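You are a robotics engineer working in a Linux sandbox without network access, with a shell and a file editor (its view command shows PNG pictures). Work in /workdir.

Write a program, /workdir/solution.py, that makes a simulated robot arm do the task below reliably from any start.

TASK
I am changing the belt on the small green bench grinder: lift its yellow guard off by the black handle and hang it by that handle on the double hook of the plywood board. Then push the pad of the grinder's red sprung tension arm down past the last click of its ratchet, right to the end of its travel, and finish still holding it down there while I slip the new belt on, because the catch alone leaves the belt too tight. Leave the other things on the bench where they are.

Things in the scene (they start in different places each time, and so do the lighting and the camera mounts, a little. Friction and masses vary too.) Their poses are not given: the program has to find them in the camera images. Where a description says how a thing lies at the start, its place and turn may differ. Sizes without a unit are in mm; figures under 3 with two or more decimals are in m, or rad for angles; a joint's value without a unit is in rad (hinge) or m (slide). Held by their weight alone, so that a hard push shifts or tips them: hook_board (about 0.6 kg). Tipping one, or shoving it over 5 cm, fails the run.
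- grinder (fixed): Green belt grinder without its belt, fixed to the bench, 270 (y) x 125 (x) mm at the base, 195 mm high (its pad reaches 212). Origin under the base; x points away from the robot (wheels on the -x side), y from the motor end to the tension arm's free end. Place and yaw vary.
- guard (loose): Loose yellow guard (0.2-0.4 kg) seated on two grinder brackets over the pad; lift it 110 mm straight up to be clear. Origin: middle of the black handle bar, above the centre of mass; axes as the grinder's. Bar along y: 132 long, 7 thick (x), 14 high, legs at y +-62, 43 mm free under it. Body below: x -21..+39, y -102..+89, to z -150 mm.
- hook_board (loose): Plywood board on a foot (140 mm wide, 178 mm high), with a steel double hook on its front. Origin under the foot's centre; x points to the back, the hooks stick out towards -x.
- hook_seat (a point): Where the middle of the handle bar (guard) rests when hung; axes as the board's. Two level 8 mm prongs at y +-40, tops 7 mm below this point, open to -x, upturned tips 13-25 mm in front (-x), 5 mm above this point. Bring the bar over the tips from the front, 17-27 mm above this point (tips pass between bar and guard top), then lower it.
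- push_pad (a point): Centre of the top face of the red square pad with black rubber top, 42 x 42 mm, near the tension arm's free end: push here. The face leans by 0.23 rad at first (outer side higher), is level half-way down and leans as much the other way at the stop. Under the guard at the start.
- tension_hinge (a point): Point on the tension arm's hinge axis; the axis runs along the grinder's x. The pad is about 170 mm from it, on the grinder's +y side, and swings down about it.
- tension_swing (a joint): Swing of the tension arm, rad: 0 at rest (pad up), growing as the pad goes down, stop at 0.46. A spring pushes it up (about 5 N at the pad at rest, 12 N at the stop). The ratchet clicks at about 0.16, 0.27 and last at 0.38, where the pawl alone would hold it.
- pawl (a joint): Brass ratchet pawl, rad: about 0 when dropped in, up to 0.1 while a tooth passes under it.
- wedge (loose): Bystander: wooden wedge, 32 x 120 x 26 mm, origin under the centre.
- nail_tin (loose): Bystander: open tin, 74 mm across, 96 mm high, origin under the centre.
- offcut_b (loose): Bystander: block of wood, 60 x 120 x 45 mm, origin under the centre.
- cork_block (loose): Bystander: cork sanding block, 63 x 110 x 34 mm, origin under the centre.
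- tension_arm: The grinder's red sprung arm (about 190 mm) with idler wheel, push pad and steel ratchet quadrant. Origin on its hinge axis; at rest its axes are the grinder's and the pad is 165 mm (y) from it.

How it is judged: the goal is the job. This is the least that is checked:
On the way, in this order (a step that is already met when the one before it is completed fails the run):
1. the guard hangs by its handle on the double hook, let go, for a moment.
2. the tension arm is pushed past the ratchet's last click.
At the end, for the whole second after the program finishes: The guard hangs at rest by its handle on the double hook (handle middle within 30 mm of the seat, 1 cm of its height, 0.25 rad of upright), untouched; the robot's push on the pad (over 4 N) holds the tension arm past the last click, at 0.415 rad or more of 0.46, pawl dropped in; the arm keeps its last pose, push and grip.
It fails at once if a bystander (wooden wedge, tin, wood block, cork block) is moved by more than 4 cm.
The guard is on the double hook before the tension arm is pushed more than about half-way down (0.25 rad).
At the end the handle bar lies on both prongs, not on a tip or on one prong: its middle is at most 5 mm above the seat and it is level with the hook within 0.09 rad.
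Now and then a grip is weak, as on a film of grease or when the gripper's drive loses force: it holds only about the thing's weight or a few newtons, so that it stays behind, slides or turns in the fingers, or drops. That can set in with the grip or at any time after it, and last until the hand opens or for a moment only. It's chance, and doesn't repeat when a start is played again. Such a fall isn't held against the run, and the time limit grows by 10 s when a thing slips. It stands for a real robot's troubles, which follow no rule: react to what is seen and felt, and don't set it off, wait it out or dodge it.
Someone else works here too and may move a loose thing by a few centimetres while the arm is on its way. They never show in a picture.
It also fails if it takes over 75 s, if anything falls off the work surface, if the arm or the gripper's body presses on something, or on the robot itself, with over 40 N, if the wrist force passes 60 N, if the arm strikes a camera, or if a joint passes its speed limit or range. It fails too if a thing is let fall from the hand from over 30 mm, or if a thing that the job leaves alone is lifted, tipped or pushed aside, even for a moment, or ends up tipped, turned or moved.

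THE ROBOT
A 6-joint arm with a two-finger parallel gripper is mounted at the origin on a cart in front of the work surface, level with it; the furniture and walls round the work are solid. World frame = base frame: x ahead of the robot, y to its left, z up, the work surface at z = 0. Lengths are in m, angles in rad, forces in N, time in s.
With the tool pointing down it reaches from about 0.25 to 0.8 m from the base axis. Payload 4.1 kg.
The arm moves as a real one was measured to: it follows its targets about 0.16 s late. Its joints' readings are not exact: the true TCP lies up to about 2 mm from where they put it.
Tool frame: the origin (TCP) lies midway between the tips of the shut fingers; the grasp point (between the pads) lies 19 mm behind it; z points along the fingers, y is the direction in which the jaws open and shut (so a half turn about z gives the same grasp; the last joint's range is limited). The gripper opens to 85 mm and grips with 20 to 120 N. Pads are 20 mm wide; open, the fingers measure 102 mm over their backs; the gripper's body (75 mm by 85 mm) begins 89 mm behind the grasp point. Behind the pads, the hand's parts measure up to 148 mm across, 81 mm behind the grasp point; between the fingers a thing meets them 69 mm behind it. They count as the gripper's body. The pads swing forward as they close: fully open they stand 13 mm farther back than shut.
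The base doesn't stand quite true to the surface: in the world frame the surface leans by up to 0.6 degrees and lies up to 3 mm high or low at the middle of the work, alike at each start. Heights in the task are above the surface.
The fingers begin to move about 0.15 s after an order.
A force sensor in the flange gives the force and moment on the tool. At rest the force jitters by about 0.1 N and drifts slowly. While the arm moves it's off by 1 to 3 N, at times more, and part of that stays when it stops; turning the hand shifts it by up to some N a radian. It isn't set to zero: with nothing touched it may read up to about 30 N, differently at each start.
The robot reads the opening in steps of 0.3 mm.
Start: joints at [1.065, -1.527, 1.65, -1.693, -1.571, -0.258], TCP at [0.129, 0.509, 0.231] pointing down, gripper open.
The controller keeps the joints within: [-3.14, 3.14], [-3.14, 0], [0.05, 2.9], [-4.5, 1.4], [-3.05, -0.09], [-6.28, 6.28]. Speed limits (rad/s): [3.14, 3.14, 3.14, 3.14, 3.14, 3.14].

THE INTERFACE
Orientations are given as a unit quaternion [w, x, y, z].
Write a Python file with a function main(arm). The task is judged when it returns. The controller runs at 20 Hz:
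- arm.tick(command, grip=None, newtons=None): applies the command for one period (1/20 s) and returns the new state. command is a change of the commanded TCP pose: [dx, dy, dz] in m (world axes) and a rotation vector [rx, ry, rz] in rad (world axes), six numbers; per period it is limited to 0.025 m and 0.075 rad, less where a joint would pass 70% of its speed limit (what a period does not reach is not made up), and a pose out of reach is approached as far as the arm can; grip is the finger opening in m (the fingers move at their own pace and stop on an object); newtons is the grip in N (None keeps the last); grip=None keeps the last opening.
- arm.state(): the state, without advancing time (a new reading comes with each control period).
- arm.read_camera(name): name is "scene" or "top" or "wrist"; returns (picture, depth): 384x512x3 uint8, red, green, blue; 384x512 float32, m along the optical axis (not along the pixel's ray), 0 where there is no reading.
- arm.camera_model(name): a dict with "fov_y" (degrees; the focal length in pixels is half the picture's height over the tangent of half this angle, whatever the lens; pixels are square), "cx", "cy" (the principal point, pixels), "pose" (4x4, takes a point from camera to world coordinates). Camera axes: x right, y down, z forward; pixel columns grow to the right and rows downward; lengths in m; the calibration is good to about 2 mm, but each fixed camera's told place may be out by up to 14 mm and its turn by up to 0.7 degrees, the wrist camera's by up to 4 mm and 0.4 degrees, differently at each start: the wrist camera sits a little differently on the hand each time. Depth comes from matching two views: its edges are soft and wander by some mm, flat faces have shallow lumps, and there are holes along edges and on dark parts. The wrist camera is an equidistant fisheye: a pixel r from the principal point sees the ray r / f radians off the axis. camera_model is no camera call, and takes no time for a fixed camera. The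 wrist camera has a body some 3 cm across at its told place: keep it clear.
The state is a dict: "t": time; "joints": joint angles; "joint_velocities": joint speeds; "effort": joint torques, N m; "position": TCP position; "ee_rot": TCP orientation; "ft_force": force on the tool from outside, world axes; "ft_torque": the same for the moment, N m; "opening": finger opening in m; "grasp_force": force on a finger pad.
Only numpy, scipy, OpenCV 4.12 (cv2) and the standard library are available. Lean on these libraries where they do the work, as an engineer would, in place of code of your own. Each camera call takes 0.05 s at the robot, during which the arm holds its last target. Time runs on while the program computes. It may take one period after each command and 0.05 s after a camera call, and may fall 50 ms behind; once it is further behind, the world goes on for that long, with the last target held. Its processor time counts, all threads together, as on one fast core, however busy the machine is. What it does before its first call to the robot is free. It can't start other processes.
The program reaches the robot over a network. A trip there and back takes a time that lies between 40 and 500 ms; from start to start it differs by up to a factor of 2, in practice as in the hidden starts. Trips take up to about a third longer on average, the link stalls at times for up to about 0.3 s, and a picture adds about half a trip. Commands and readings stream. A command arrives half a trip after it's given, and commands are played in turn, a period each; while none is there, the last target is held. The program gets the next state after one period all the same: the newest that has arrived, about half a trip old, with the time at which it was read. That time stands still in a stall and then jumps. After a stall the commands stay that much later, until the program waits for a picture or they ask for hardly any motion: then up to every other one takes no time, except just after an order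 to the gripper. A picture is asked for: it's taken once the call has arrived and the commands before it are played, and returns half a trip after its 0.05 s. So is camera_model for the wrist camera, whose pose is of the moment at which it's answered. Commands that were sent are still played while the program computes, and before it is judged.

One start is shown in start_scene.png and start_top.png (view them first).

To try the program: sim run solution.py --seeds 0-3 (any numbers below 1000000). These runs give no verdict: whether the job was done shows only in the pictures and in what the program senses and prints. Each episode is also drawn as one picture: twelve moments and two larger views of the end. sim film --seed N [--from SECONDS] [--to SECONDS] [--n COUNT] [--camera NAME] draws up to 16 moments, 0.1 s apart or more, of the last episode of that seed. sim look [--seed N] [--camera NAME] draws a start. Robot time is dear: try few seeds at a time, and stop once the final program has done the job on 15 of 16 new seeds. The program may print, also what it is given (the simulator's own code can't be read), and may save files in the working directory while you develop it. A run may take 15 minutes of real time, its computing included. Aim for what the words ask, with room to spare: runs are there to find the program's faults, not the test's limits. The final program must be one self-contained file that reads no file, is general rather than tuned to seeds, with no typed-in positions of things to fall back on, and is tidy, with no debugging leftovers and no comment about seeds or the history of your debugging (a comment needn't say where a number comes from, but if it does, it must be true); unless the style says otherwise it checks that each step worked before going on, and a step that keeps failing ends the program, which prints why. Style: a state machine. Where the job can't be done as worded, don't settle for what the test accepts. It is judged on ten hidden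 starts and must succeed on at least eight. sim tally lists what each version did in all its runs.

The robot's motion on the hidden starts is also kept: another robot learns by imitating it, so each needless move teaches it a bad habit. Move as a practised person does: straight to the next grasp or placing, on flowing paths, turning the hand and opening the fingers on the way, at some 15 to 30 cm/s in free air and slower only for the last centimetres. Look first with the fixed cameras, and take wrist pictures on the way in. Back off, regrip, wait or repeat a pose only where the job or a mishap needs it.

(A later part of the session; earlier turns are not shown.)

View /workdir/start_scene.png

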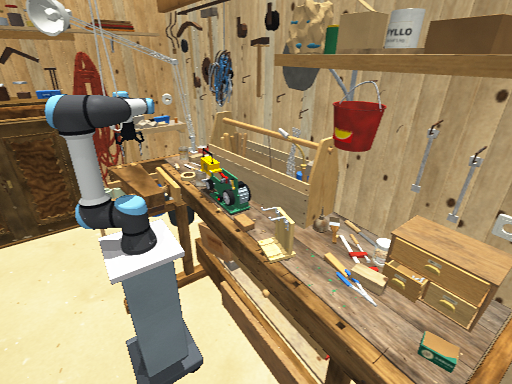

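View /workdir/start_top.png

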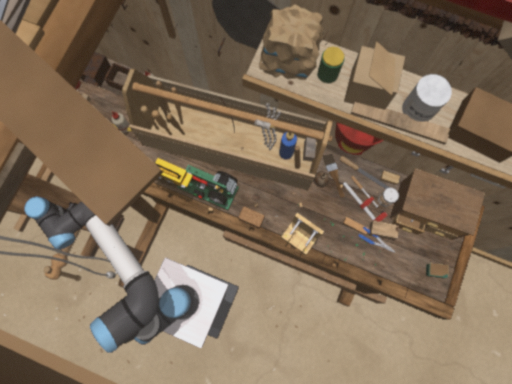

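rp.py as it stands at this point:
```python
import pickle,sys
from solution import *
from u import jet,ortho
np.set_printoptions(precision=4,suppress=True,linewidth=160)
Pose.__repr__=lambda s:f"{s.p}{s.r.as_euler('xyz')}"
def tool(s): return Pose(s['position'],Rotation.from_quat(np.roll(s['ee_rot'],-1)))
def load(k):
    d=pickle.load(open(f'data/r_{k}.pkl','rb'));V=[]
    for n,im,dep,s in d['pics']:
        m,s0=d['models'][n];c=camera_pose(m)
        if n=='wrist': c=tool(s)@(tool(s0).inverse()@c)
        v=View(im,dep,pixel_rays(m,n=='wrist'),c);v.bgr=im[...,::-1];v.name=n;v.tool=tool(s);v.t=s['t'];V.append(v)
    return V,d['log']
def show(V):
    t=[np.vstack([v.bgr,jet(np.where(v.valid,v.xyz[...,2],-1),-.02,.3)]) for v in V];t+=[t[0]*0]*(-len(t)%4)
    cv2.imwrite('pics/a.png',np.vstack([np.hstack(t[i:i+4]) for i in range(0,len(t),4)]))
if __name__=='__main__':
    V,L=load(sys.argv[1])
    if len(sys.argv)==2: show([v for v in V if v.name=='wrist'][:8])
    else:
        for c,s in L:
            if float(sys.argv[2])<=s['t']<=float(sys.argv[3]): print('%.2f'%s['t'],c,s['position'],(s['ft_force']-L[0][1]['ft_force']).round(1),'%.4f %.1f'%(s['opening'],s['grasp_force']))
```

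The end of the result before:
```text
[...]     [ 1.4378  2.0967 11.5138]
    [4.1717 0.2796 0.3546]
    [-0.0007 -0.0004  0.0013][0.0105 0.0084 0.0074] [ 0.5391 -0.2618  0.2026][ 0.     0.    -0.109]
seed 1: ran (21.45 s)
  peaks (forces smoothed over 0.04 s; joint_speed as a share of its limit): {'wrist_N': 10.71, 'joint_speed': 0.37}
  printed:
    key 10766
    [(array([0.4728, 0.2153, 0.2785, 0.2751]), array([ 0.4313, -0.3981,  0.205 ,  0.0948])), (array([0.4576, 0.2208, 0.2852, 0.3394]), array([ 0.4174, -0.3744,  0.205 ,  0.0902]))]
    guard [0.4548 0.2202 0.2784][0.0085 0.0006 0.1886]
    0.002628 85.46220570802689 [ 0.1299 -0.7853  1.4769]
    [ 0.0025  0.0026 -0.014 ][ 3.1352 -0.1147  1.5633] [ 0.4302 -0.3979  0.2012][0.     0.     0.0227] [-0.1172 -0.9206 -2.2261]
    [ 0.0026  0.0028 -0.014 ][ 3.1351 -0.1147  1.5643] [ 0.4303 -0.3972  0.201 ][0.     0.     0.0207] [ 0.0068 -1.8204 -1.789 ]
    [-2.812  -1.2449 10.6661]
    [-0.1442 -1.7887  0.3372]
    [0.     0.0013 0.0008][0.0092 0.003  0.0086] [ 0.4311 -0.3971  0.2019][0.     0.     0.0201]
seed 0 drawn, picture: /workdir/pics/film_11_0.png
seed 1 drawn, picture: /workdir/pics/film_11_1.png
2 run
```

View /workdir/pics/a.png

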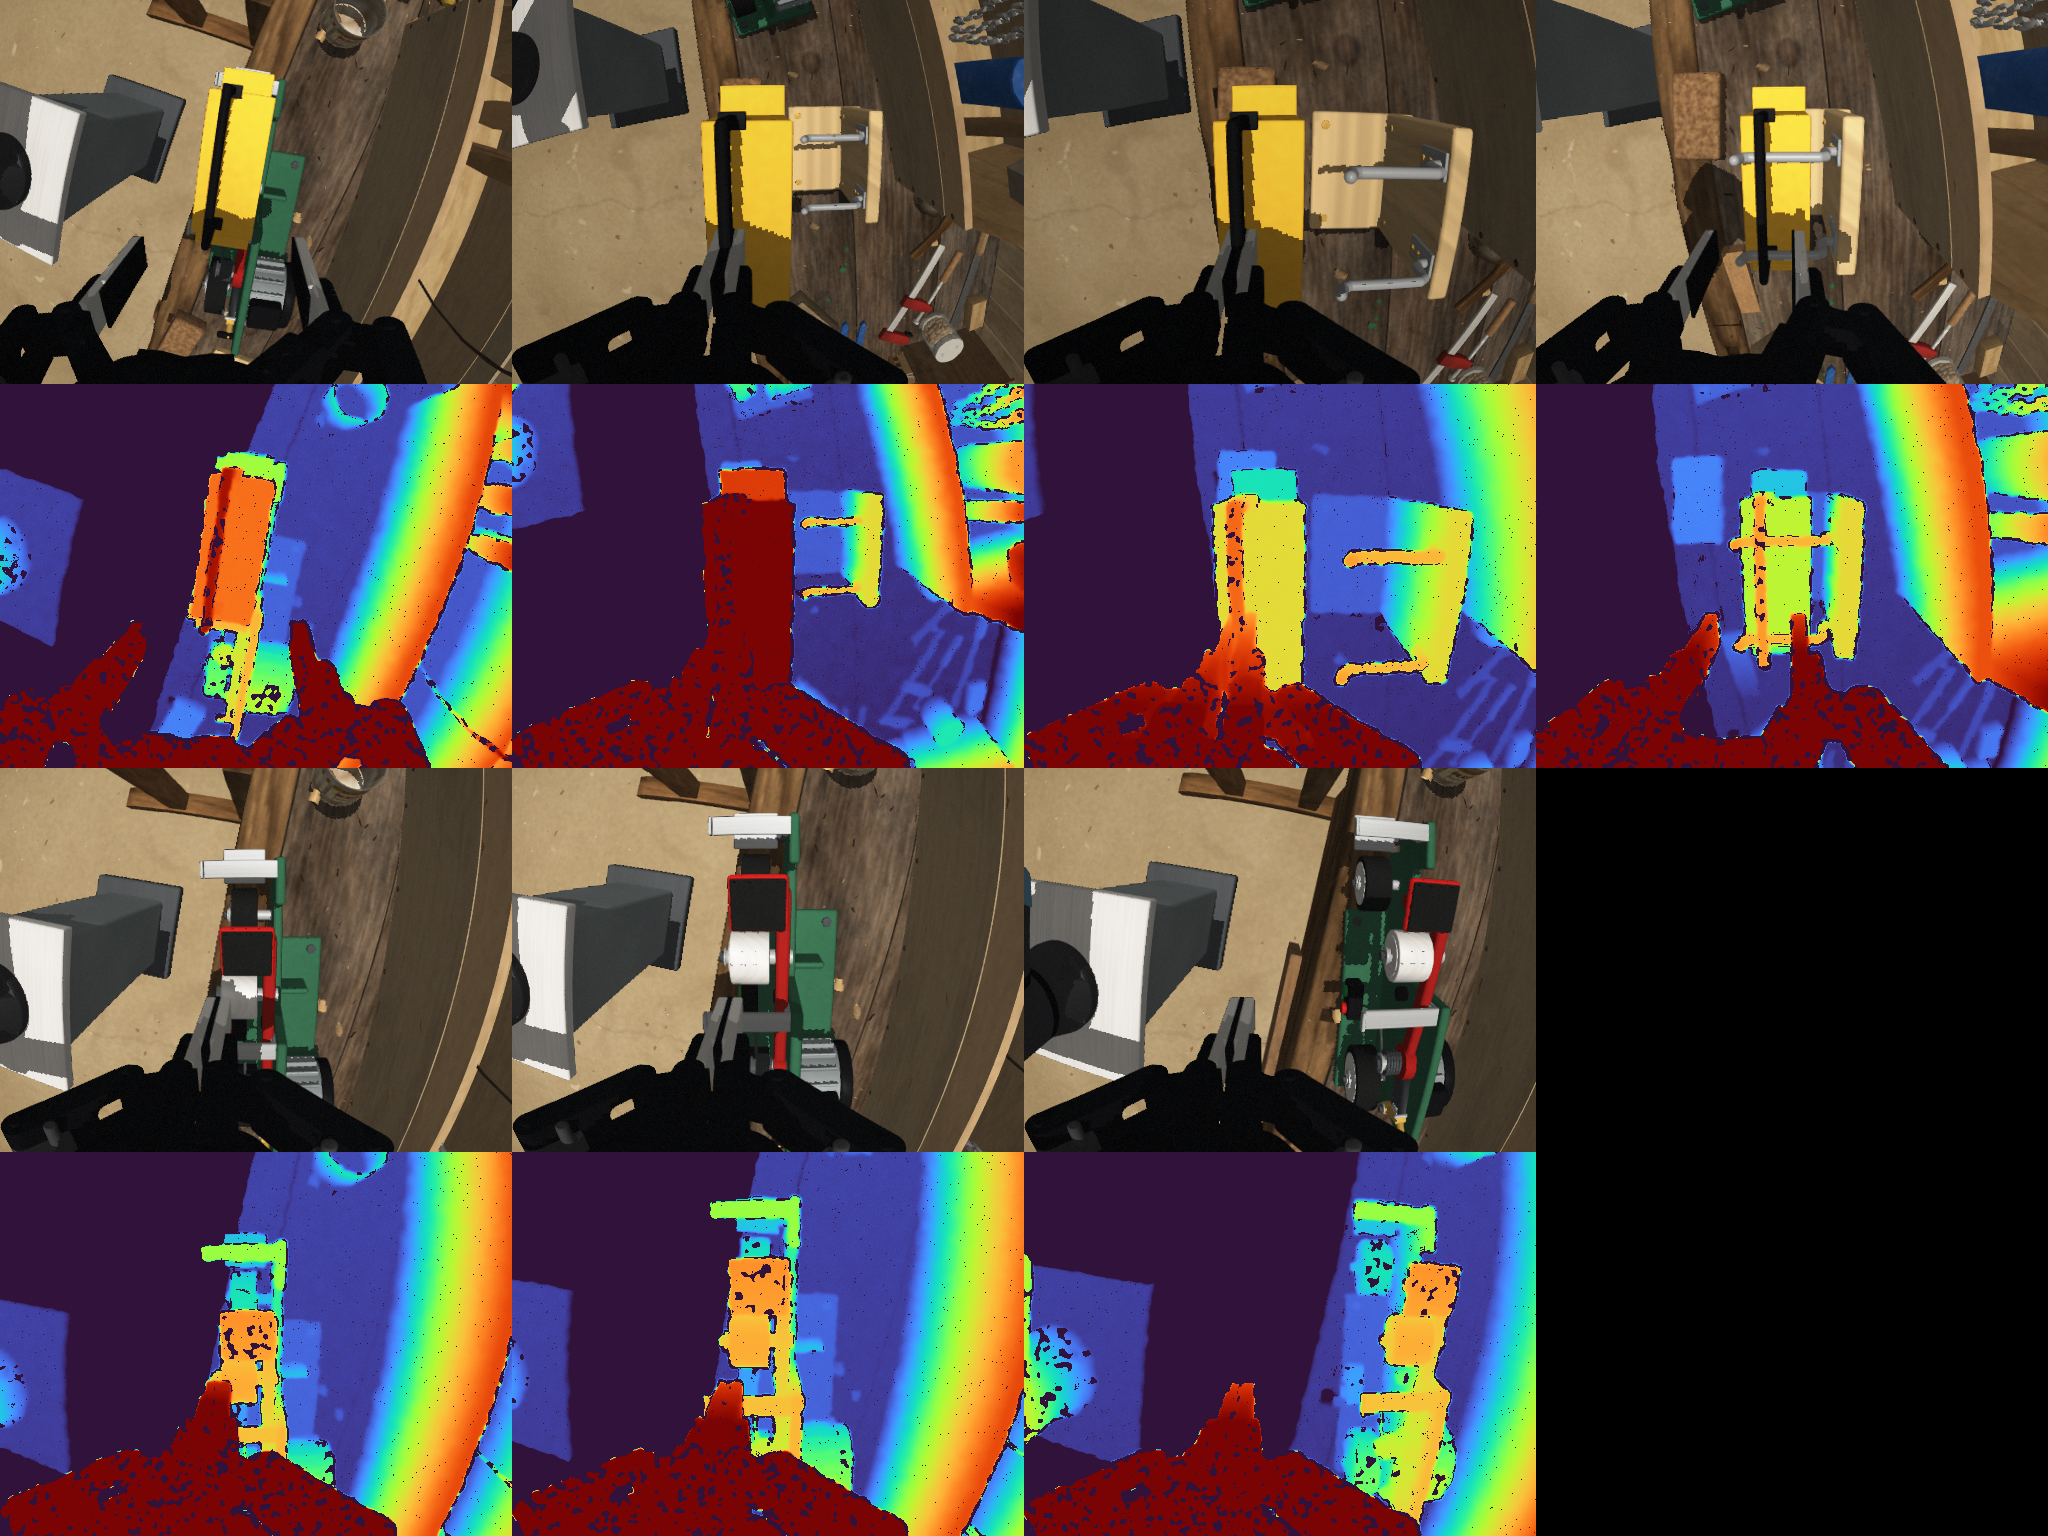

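```bash
cd /workdir; python3 rp.py 10766 3 18 | awk 'NR<95||NR%3==0'; cat > t.py <<'E'
from rp import *
def grid(im):
    im=im.copy();im[::40]=90;im[:,::40]=90;return im
out=[]
for k in(39680,10766):
    V,L=load(k);g=locate_guard(V[2]);g=upright([*g.p[:2],0],g.r.as_euler('xyz')[2])
    Q=[];C=[]
    for v in V[6:]:
        l=g.local(v.xyz);m=v.valid&(abs(l[...,0])<.1)&(abs(l[...,1])<.14)&(l[...,2]<.23);Q.append(l[m]);C.append(np.maximum(v.bgr[m],50))
        m&=(v.hsv[...,2]<70)&(l[...,2]>.195)&(l[...,1]>0)&(l[...,1]<.07);print(np.percentile(l[solid(m)],[1,50,99],axis=0).T.ravel(),np.percentile(v.hsv[solid(m)],[5,50,95],axis=0).T.ravel())
    Q=np.vstack(Q);C=np.vstack(C)
    out.append(np.hstack([grid(ortho(Q,C,(-.1,.1),(-.14,.14),.0005)),grid(ortho(Q,C,(.0399,.24),(-.14,.14),.0005,(2,1,0),0)),grid(ortho(Q,C,(.0399,.24),(-.1,.1),.0005,(2,0,1),0))]))
cv2.imwrite('pics/a.png',np.vstack(out))
E
python3 t.py
```

View /workdir/pics/a.png

View /workdir/pics/film_11_1.png

```text
3.05 [0.4593 0.2194 0.3141] [0.4647 0.2182 0.3339] [1.7 2.  0.4] 0.0818 0.0
3.10 [0.4577 0.2197 0.307 ] [0.4641 0.2184 0.3315] [1.6 2.2 0.9] 0.0745 0.0
3.15 [0.4565 0.22   0.3002] [0.4631 0.2186 0.3276] [2.4 2.4 1.7] 0.0669 0.0
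3.20 [0.4558 0.2202 0.295 ] [0.4617 0.2189 0.3223] [ 3.   2.1 -0.2] 0.0596 0.0
3.25 [0.4553 0.2203 0.2902] [0.4602 0.2193 0.3163] [ 2.4  3.  -0.5] 0.0520 0.0
3.30 [0.455  0.2203 0.2854] [0.4588 0.2196 0.3099] [ 1.2  2.2 -0.1] 0.0456 0.0
3.35 [0.4548 0.2204 0.2805] [0.4576 0.2198 0.3039] [ 0.3  0.8 -0.1] 0.0450 0.0
3.40 [0.4548 0.2204 0.2756] [0.4566 0.22   0.2983] [1.8 1.2 0.8] 0.0450 0.0
3.45 [0.4548 0.2204 0.2707] [0.456  0.2202 0.293 ] [1.3 2.1 1.2] 0.0450 0.0
3.49 [0.4548 0.2204 0.2658] [0.4556 0.2202 0.2888] [ 1.5  1.3 -0.4] 0.0450 0.0
3.54 [0.4548 0.2204 0.2613] [0.4553 0.2203 0.2838] [ 0.4  1.6 -0.6] 0.0450 0.0
3.60 [0.4548 0.2204 0.2584] [0.4551 0.2204 0.278 ] [ 1.6  1.6 -0.7] 0.0450 0.0
3.65 [0.4548 0.2204 0.2574] [0.455  0.2204 0.2731] [ 1.5  1.7 -0.7] 0.0450 0.0
3.70 [0.4548 0.2204 0.2574] [0.4549 0.2204 0.2684] [ 1.3  1.3 -0.7] 0.0450 0.0
3.75 [0.4548 0.2204 0.2574] [0.4548 0.2204 0.2643] [ 2.8  2.  -0.3] 0.0450 0.0
3.80 [0.4548 0.2204 0.2574] [0.4547 0.2204 0.2613] [ 2.   1.8 -0.1] 0.0450 0.0
3.84 [0.4548 0.2204 0.2574] [0.4547 0.2204 0.2598] [ 1.3  2.  -0.2] 0.0450 0.0
3.90 [0.4548 0.2204 0.2574] [0.4547 0.2204 0.2586] [0.9 2.  0.3] 0.0426 0.0
3.95 [0.4548 0.2204 0.2574] [0.4547 0.2204 0.258 ] [1.3 1.6 0.1] 0.0353 0.0
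3.99 [0.4548 0.2204 0.2574] [0.4547 0.2204 0.2578] [1.2 1.8 0.6] 0.0292 0.0
4.04 [0.4548 0.2204 0.2574] [0.4547 0.2204 0.2576] [1.2 2.1 0.7] 0.0216 0.0
4.10 [0.4548 0.2204 0.2574] [0.4548 0.2204 0.2575] [1.1 1.9 0.3] 0.0128 0.0
4.15 [0.4548 0.2204 0.2574] [0.4548 0.2204 0.2575] [ 4.   1.6 -0.3] 0.0055 23.0
4.18 [0.4548 0.2204 0.2574] [0.4548 0.2204 0.2575] [1.4 1.9 0.4] 0.0026 85.5
4.25 [0.4548 0.2204 0.2574] [0.4548 0.2204 0.2575] [1.4 1.5 1.4] 0.0026 85.5
4.29 [0.4548 0.2204 0.2574] [0.4548 0.2204 0.2575] [1.4 1.7 1.5] 0.0026 85.5
4.35 [0.4548 0.2204 0.2574] [0.4548 0.2204 0.2575] [1.1 1.8 1.8] 0.0026 85.5
4.40 [0.4548 0.2204 0.2574] [0.4548 0.2204 0.2575] [1.4 1.5 1.7] 0.0026 85.5
4.45 [0.4548 0.2204 0.2574] [0.4548 0.2204 0.2575] [1.2 1.5 1.6] 0.0026 85.5
4.50 [0.4548 0.2204 0.2574] [0.4548 0.2204 0.2575] [1.5 1.8 2. ] 0.0026 85.5
4.55 [0.4548 0.2204 0.2574] [0.4548 0.2204 0.2575] [1.3 1.7 1.6] 0.0026 85.5
4.60 [0.4548 0.2204 0.2574] [0.4548 0.2204 0.2575] [1.6 1.6 1.4] 0.0026 85.5
4.65 [0.4548 0.2204 0.2574] [0.4548 0.2204 0.2575] [1.4 1.4 1.7] 0.0026 85.5
4.69 [0.4548 0.2204 0.2574] [0.4548 0.2204 0.2575] [1.3 1.5 1.6] 0.0026 85.5
4.75 [0.4548 0.2204 0.2574] [0.4548 0.2204 0.2575] [1.5 1.9 1.6] 0.0026 85.5
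4.80 [0.4548 0.2204 0.2574] [0.4548 0.2204 0.2575] [1.6 1.9 1.7] 0.0026 85.5
4.85 [0.4548 0.2204 0.2574] [0.4548 0.2204 0.2575] [1.6 1.7 1.4] 0.0026 85.5
4.89 [0.4548 0.2204 0.2574] [0.4548 0.2204 0.2575] [1.4 1.9 1.6] 0.0026 85.5
4.95 [0.4548 0.2204 0.2584] [0.4548 0.2204 0.2576] [1.3 1.7 1.6] 0.0026 85.8
4.98 [0.4548 0.2204 0.2614] [0.4548 0.2204 0.2576] [1.  1.4 1.8] 0.0026 85.8
5.05 [0.4548 0.2204 0.2661] [0.4548 0.2204 0.2576] [1.5 2.1 0.5] 0.0026 85.7
5.10 [0.4548 0.2204 0.271 ] [0.4547 0.2204 0.2577] [ 1.4  2.2 -2.6] 0.0026 85.5
5.15 [0.4548 0.2204 0.276 ] [0.4546 0.2204 0.2587] [ 1.6  1.7 -2.4] 0.0026 74.2
5.20 [0.4548 0.2204 0.2814] [0.4545 0.2203 0.261 ] [ 1.4  2.  -2.9] 0.0032 64.9
5.25 [0.4548 0.2204 0.2888] [0.4546 0.2204 0.2644] [ 1.4  2.4 -4.2] 0.0032 64.8
5.30 [0.4548 0.2204 0.2981] [0.4546 0.2204 0.2686] [ 1.2  1.1 -2.6] 0.0032 64.8
5.35 [0.4548 0.2204 0.3094] [0.4547 0.2204 0.2733] [ 1.2  0.7 -3.1] 0.0032 64.8
5.40 [0.4548 0.2204 0.3226] [0.4547 0.2204 0.2789] [ 1.1  1.  -4.1] 0.0032 64.7
5.44 [0.4548 0.2204 0.3365] [0.4547 0.2204 0.2845] [ 1.9  1.7 -3.9] 0.0032 64.5
5.50 [0.4548 0.2204 0.3495] [0.4547 0.2204 0.2942] [ 1.3  0.9 -3.6] 0.0032 64.5
5.55 [0.4548 0.2204 0.3606] [0.4549 0.2204 0.3044] [ 2.7  1.3 -2.8] 0.0032 64.5
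5.60 [0.4547 0.2203 0.3696] [0.455  0.2204 0.3161] [ 1.4  2.9 -3.9] 0.0032 64.5
5.65 [0.4546 0.2193 0.3768] [0.4552 0.2205 0.3285] [ 2.7  2.  -3.8] 0.0032 64.5
5.70 [0.4541 0.2169 0.3826] [0.4553 0.2205 0.3407] [ 0.9  1.3 -3. ] 0.0032 64.5
5.75 [0.4534 0.2132 0.3869] [0.4553 0.2204 0.352 ] [ 1.8  4.  -2.4] 0.0032 64.5
5.80 [0.4525 0.2081 0.3899] [0.4552 0.2201 0.3617] [ 1.9  2.3 -2.1] 0.0032 64.5
5.85 [0.4513 0.2017 0.3914] [0.4549 0.219  0.37  ] [ 1.5  2.5 -2. ] 0.0032 64.5
5.90 [0.4499 0.1938 0.3916] [0.4545 0.217  0.3767] [ 0.9  3.2 -2. ] 0.0032 64.5
5.95 [0.4481 0.1839 0.3913] [0.4539 0.2139 0.3819] [ 0.7  3.  -2.4] 0.0032 64.5
5.99 [0.4459 0.1721 0.3909] [0.4532 0.2104 0.3853] [ 0.3  2.  -1.6] 0.0032 64.5
6.05 [0.4435 0.1586 0.3904] [0.452  0.2038 0.3883] [ 2.3  2.3 -0.7] 0.0032 64.5
6.08 [0.441 0.145 0.39 ] [0.4511 0.1992 0.3892] [ 2.9  2.6 -1.2] 0.0032 64.5
6.15 [0.4385 0.1313 0.3895] [0.449  0.1876 0.3902] [ 2.2  3.8 -2.1] 0.0032 64.5
6.20 [0.436  0.1177 0.3891] [0.4472 0.1769 0.3903] [ 1.   4.2 -1.4] 0.0032 64.5
6.25 [0.4335 0.104  0.3886] [0.4451 0.165  0.3902] [ 1.7  4.  -0.9] 0.0032 64.5
6.29 [0.431  0.0904 0.3882] [0.4432 0.1544 0.3901] [ 2.5  2.1 -2.3] 0.0032 64.5
6.35 [0.4285 0.0767 0.3878] [0.4405 0.1391 0.3897] [ 0.7  2.2 -3. ] 0.0032 64.5
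6.40 [0.4261 0.0631 0.3873] [0.4381 0.1257 0.3893] [ 1.8  3.9 -1.3] 0.0032 64.5
6.45 [0.4236 0.0494 0.3869] [0.4356 0.1122 0.3889] [ 2.4  1.9 -3.1] 0.0032 64.5
6.50 [0.4211 0.0358 0.3864] [0.4332 0.0986 0.3885] [ 1.9  1.2 -3. ] 0.0032 64.5
6.55 [0.4186 0.0221 0.386 ] [0.4307 0.085  0.388 ] [ 1.2  3.7 -1.1] 0.0032 64.5
6.60 [0.4161 0.0085 0.3855] [0.4282 0.0714 0.3876] [ 1.3  2.4 -3.1] 0.0032 64.5
6.64 [ 0.4136 -0.0052  0.3851] [0.4262 0.06   0.3872] [ 0.9  1.4 -2.1] 0.0032 64.5
6.70 [ 0.4111 -0.0188  0.3846] [0.4233 0.0441 0.3867] [-0.6 -0.8 -1.2] 0.0032 64.5
6.75 [ 0.4086 -0.0325  0.3842] [0.4208 0.0305 0.3862] [ 2.2  2.  -1.5] 0.0032 64.5
6.80 [ 0.4061 -0.0461  0.3838] [0.4183 0.0169 0.3858] [ 0.5  3.  -4.4] 0.0032 64.5
6.85 [ 0.4036 -0.0598  0.3833] [0.4159 0.0032 0.3853] [ 1.4  2.9 -3.3] 0.0032 64.5
6.90 [ 0.4011 -0.0734  0.3829] [ 0.4134 -0.0104  0.3849] [ 1.5  1.8 -3. ] 0.0032 64.5
6.95 [ 0.3987 -0.0871  0.3824] [ 0.4109 -0.024   0.3844] [-0.7  2.6 -1.7] 0.0032 64.5
6.99 [ 0.3962 -0.1007  0.382 ] [ 0.4088 -0.0354  0.384 ] [ 1.4  1.9 -2.5] 0.0032 64.5
7.05 [ 0.3937 -0.1144  0.3815] [ 0.4059 -0.0513  0.3836] [ 2.6  2.1 -2.8] 0.0032 64.5
7.09 [ 0.3912 -0.128   0.3811] [ 0.4038 -0.0626  0.3831] [ 1.2  2.6 -2.3] 0.0032 64.5
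7.14 [ 0.3887 -0.1417  0.3806] [ 0.4014 -0.0762  0.3827] [ 1.3  3.6 -1.8] 0.0032 64.5
7.20 [ 0.3862 -0.1553  0.3802] [ 0.3985 -0.0921  0.3822] [ 0.2  2.7 -3. ] 0.0032 64.5
7.25 [ 0.3837 -0.169   0.3798] [ 0.396  -0.1058  0.3817] [ 1.3  1.5 -2.7] 0.0032 64.5
7.30 [ 0.3812 -0.1827  0.3793] [ 0.3935 -0.1194  0.3812] [ 1.2  0.2 -3.1] 0.0032 64.5
7.35 [ 0.3787 -0.1963  0.3789] [ 0.391  -0.133   0.3808] [-0.5  1.  -1.6] 0.0032 64.5
7.39 [ 0.3762 -0.21    0.3784] [ 0.3889 -0.1444  0.3804] [ 0.7  0.7 -2.5] 0.0032 64.5
7.45 [ 0.3737 -0.2236  0.378 ] [ 0.386  -0.1603  0.3799] [ 2.2  2.1 -0.4] 0.0032 64.5
7.50 [ 0.3713 -0.2373  0.3775] [ 0.3835 -0.1739  0.3795] [ 1.5  1.1 -0.6] 0.0032 64.5
7.55 [ 0.3688 -0.2509  0.3771] [ 0.381  -0.1875  0.3791] [ 0.6  0.7 -2. ] 0.0032 64.5
7.60 [ 0.3663 -0.2646  0.3766] [ 0.3786 -0.2012  0.3786] [ 1.2  2.  -2.6] 0.0032 64.5
7.64 [ 0.3638 -0.2782  0.3762] [ 0.3765 -0.2125  0.3783] [ 0.1  1.5 -1.7] 0.0032 64.5
7.70 [ 0.3613 -0.2919  0.3758] [ 0.3736 -0.2284  0.3778] [ 1.   0.9 -1.6] 0.0032 64.5
7.80 [ 0.3563 -0.3192  0.3749] [ 0.3686 -0.2557  0.3769] [ 0.1  1.3 -0. ] 0.0032 64.5
7.95 [ 0.349  -0.359   0.3736] [ 0.3611 -0.2967  0.3756] [ 2.9  2.3 -1. ] 0.0032 64.5
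8.10 [ 0.3443 -0.3851  0.3727] [ 0.3536 -0.3372  0.3743] [ 0.1  1.7 -1.4] 0.0032 64.5
8.25 [ 0.3427 -0.3938  0.3724] [ 0.3473 -0.3704  0.373 ] [-0.1  1.  -2.3] 0.0032 62.7
8.40 [ 0.3427 -0.3938  0.3724] [ 0.3437 -0.3883  0.3722] [ 1.7  0.8 -1.8] 0.0032 57.9
8.72 [ 0.3427 -0.3939  0.3715] [ 0.3427 -0.3937  0.3722] [ 1.3  1.9 -2.2] 0.0026 62.0
8.88 [ 0.3432 -0.3943  0.3579] [ 0.3427 -0.3938  0.3717] [ 1.1  1.6 -1.4] 0.0026 63.7
9.03 [ 0.3441 -0.3954  0.3278] [ 0.343  -0.3942  0.3641] [ 1.1  0.7 -1.2] 0.0026 63.7
9.18 [ 0.3454 -0.3968  0.2878] [ 0.3439 -0.3952  0.3418] [ 1.7  1.7 -0.6] 0.0026 63.7
9.32 [ 0.3467 -0.3982  0.2479] [ 0.3451 -0.3966  0.3065] [ 0.6  1.1 -1.2] 0.0026 63.7
9.47 [ 0.3477 -0.3992  0.2178] [ 0.3464 -0.398   0.2673] [ 0.4  1.  -2.4] 0.0026 63.7
9.62 [ 0.3481 -0.3997  0.2042] [ 0.3473 -0.3989  0.2324] [ 0.8  0.1 -1.6] 0.0026 63.7
9.78 [ 0.3482 -0.3998  0.2032] [ 0.3478 -0.3993  0.2112] [ 0.5  0.6 -1.9] 0.0026 63.7
9.93 [ 0.3482 -0.3998  0.2032] [ 0.3481 -0.3996  0.2043] [ 0.6  1.1 -2.2] 0.0026 63.7
10.23 [ 0.3567 -0.3992  0.2039] [ 0.3482 -0.3996  0.2031] [ 0.8  0.8 -1.5] 0.0026 63.7
10.38 [ 0.3742 -0.3981  0.2053] [ 0.3525 -0.3994  0.2033] [ 0.4  0.7 -2. ] 0.0026 63.7
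10.53 [ 0.3916 -0.3969  0.2067] [ 0.3662 -0.3986  0.2045] [ 0.5  0.5 -2.9] 0.0026 63.7
10.68 [ 0.4091 -0.3958  0.2081] [ 0.3826 -0.3975  0.2058] [-0.1 -0.  -1.8] 0.0026 63.7
10.83 [ 0.4257 -0.3947  0.2088] [ 0.3996 -0.3964  0.2072] [-0.5  2.3 -1.9] 0.0026 63.7
10.98 [ 0.4317 -0.3944  0.2041] [ 0.4166 -0.3954  0.2083] [ 1.2  0.7 -1.1] 0.0026 63.7
11.12 [ 0.4328 -0.3943  0.1964] [ 0.4275 -0.3946  0.2063] [ 1.3  1.2 -2.2] 0.0026 63.7
11.28 [ 0.4328 -0.3943  0.188 ] [ 0.4318 -0.3943  0.2002] [ 1.1  1.2 -1.4] 0.0026 63.7
11.43 [ 0.4328 -0.3943  0.187 ] [ 0.4326 -0.3942  0.1922] [ 0.5  0.5 -2.5] 0.0026 63.7
11.58 [ 0.4328 -0.3943  0.187 ] [ 0.4328 -0.3945  0.1886] [-1.   2.1 10.7] 0.0023 65.4
11.73 [ 0.4328 -0.3943  0.187 ] [ 0.4328 -0.3947  0.1881] [-1.3  1.5 10.5] 0.0023 66.6
11.88 [ 0.4328 -0.3943  0.187 ] [ 0.4328 -0.3947  0.188 ] [-1.5  1.7 10.7] 0.0023 66.8
12.03 [ 0.4328 -0.3943  0.187 ] [ 0.4328 -0.3947  0.188 ] [-1.2  1.4 11. ] 0.0023 66.8
12.18 [ 0.4328 -0.3943  0.187 ] [ 0.4328 -0.3947  0.188 ] [-1.5  1.5 10.8] 0.0023 66.8
12.33 [ 0.4328 -0.3943  0.187 ] [ 0.4328 -0.3947  0.188 ] [-1.4  1.4 10.9] 0.0023 66.8
12.47 [ 0.4328 -0.3943  0.187 ] [ 0.4328 -0.3947  0.188 ] [-1.3  1.6 11. ] 0.0023 66.8
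12.63 [ 0.4328 -0.3943  0.187 ] [ 0.4328 -0.3947  0.188 ] [-1.5  1.5 11.1] 0.0023 66.8
12.78 [ 0.4328 -0.3943  0.187 ] [ 0.4328 -0.3947  0.188 ] [-1.5  1.7 10.9] 0.0023 66.8
12.93 [ 0.4328 -0.3943  0.187 ] [ 0.4328 -0.3947  0.188 ] [-1.6  1.7 10.8] 0.0023 66.8
13.08 [ 0.4328 -0.3943  0.187 ] [ 0.4329 -0.3947  0.1879] [-0.6  0.8  7.5] 0.0041 45.8
13.23 [ 0.4328 -0.3943  0.187 ] [ 0.4328 -0.3943  0.1871] [1.  0.8 0.7] 0.0260 0.0
13.38 [ 0.4328 -0.3943  0.187 ] [ 0.4328 -0.3943  0.187 ] [0.9 1.  0.7] 0.0447 0.0
13.53 [ 0.4328 -0.3943  0.187 ] [ 0.4328 -0.3943  0.187 ] [0.9 0.9 0.9] 0.0450 0.0
13.68 [ 0.4328 -0.3943  0.187 ] [ 0.4328 -0.3943  0.187 ] [1.1 0.9 0.5] 0.0450 0.0
13.83 [ 0.4328 -0.3943  0.1958] [ 0.4328 -0.3943  0.187 ] [1.2 0.6 0.4] 0.0450 0.0
13.98 [ 0.4328 -0.3943  0.222 ] [ 0.4327 -0.3942  0.1908] [ 1.   1.4 -0.3] 0.0450 0.0
14.13 [ 0.4328 -0.3943  0.2483] [ 0.4328 -0.3943  0.2081] [ 1.1  0.9 -1. ] 0.0450 0.0
14.28 [ 0.4328 -0.3943  0.257 ] [ 0.433  -0.3946  0.2348] [0.4 0.9 1.1] 0.0450 0.0
14.43 [ 0.4328 -0.3943  0.257 ] [ 0.433  -0.3945  0.2518] [1.  1.5 0.1] 0.0450 0.0
14.75 [ 0.4328 -0.3943  0.258 ] [ 0.4328 -0.3943  0.2569] [ 1.3  0.9 -0.4] 0.0450 0.0
14.90 [ 0.4328 -0.3929  0.2711] [ 0.4328 -0.3942  0.2574] [ 1.1  1.1 -0.8] 0.0450 0.0
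15.05 [ 0.4332 -0.3823  0.2899] [ 0.4328 -0.3935  0.2649] [ 0.8  1.  -0.9] 0.0277 0.0
15.20 [ 0.434  -0.3593  0.2979] [ 0.4331 -0.3878  0.2808] [ 0.7 -0.6 -1.4] 0.0053 0.0
15.35 [ 0.4353 -0.3227  0.2965] [ 0.4337 -0.3714  0.2933] [ 1.8 -0.8  0.8] 0.0000 0.0
15.50 [ 0.4368 -0.2814  0.2945] [ 0.435  -0.3422  0.2966] [ 1.6  0.2 -0.1] 0.0000 0.0
15.65 [ 0.4383 -0.2401  0.2925] [ 0.4365 -0.3034  0.2956] [ 0.1  0.9 -0.3] 0.0000 0.0
15.80 [ 0.4398 -0.1988  0.2905] [ 0.4379 -0.2655  0.2939] [ 1.4  0.4 -1.3] 0.0000 0.0
15.95 [ 0.4413 -0.1575  0.2884] [ 0.4394 -0.2256  0.2919] [ 1.7 -0.1  0.6] 0.0000 0.0
16.09 [ 0.4427 -0.1162  0.2864] [ 0.4408 -0.1868  0.29  ] [-0.3 -0.5 -0.8] 0.0000 0.0
16.25 [ 0.4442 -0.0749  0.2844] [ 0.4424 -0.1432  0.2879] [ 0.8  1.6 -1. ] 0.0000 0.0
16.39 [ 0.4457 -0.0336  0.2824] [ 0.4438 -0.1043  0.2859] [2.  1.8 0.2] 0.0000 0.0
16.55 [0.4472 0.0077 0.2804] [ 0.4454 -0.0607  0.2838] [ 0.8  0.6 -0.9] 0.0000 0.0
16.70 [0.4486 0.049  0.2784] [ 0.4469 -0.0195  0.2818] [ 1.6  1.4 -0.1] 0.0000 0.0
16.85 [0.4501 0.0903 0.2763] [0.4484 0.0218 0.2797] [ 2.2  0.8 -1.1] 0.0000 0.0
17.00 [0.4516 0.1316 0.2743] [0.4498 0.063  0.2777] [1.5 1.2 1.2] 0.0000 0.0
17.14 [0.4531 0.1729 0.2723] [0.4512 0.102  0.2758] [ 1.1  1.7 -0.3] 0.0000 0.0
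17.30 [0.4542 0.2049 0.2708] [0.4528 0.1455 0.2738] [ 2.   0.6 -0.5] 0.0000 0.0
17.45 [0.4547 0.2194 0.27  ] [0.454  0.1836 0.2719] [1.5 2.3 1.4] 0.0000 0.0
17.60 [0.4548 0.2204 0.27  ] [0.4545 0.2088 0.2706] [1.1 2.3 0.5] 0.0000 0.0
17.75 [0.4548 0.2204 0.27  ] [0.4547 0.2184 0.2701] [1.5 1.9 0.5] 0.0000 0.0
[-0.0012  0.0169  0.0356  0.0008  0.0216  0.036   0.2044  0.2103  0.2144] [  0.  30. 150.   0.  15.  32.  28.  32.  34.]
[-0.0012  0.0169  0.0355  0.0005  0.0185  0.0357  0.2044  0.2097  0.2146] [  0.  30. 150.   0.  15.  31.  29.  32.  35.]
[-0.0012  0.015   0.036   0.0008  0.0184  0.0361  0.2019  0.2085  0.2132] [  0.    30.   150.     0.    16.    33.55  26.    29.    32.  ]
[-0.001   0.0173  0.036   0.0008  0.0186  0.0353  0.2047  0.2106  0.2153] [10.  18.  26.  40.  53.  78.  33.1 48.  56. ]
[-0.0009  0.0176  0.0357  0.0006  0.0186  0.035   0.2049  0.2109  0.2154] [12. 19. 30. 34. 49. 79. 36. 52. 57.]
[-0.0015  0.0151  0.0371  0.0005  0.0186  0.0353  0.2026  0.2097  0.2146] [10.  15.  19.  46.  56.  67.  47.3 52.  56. ]
```

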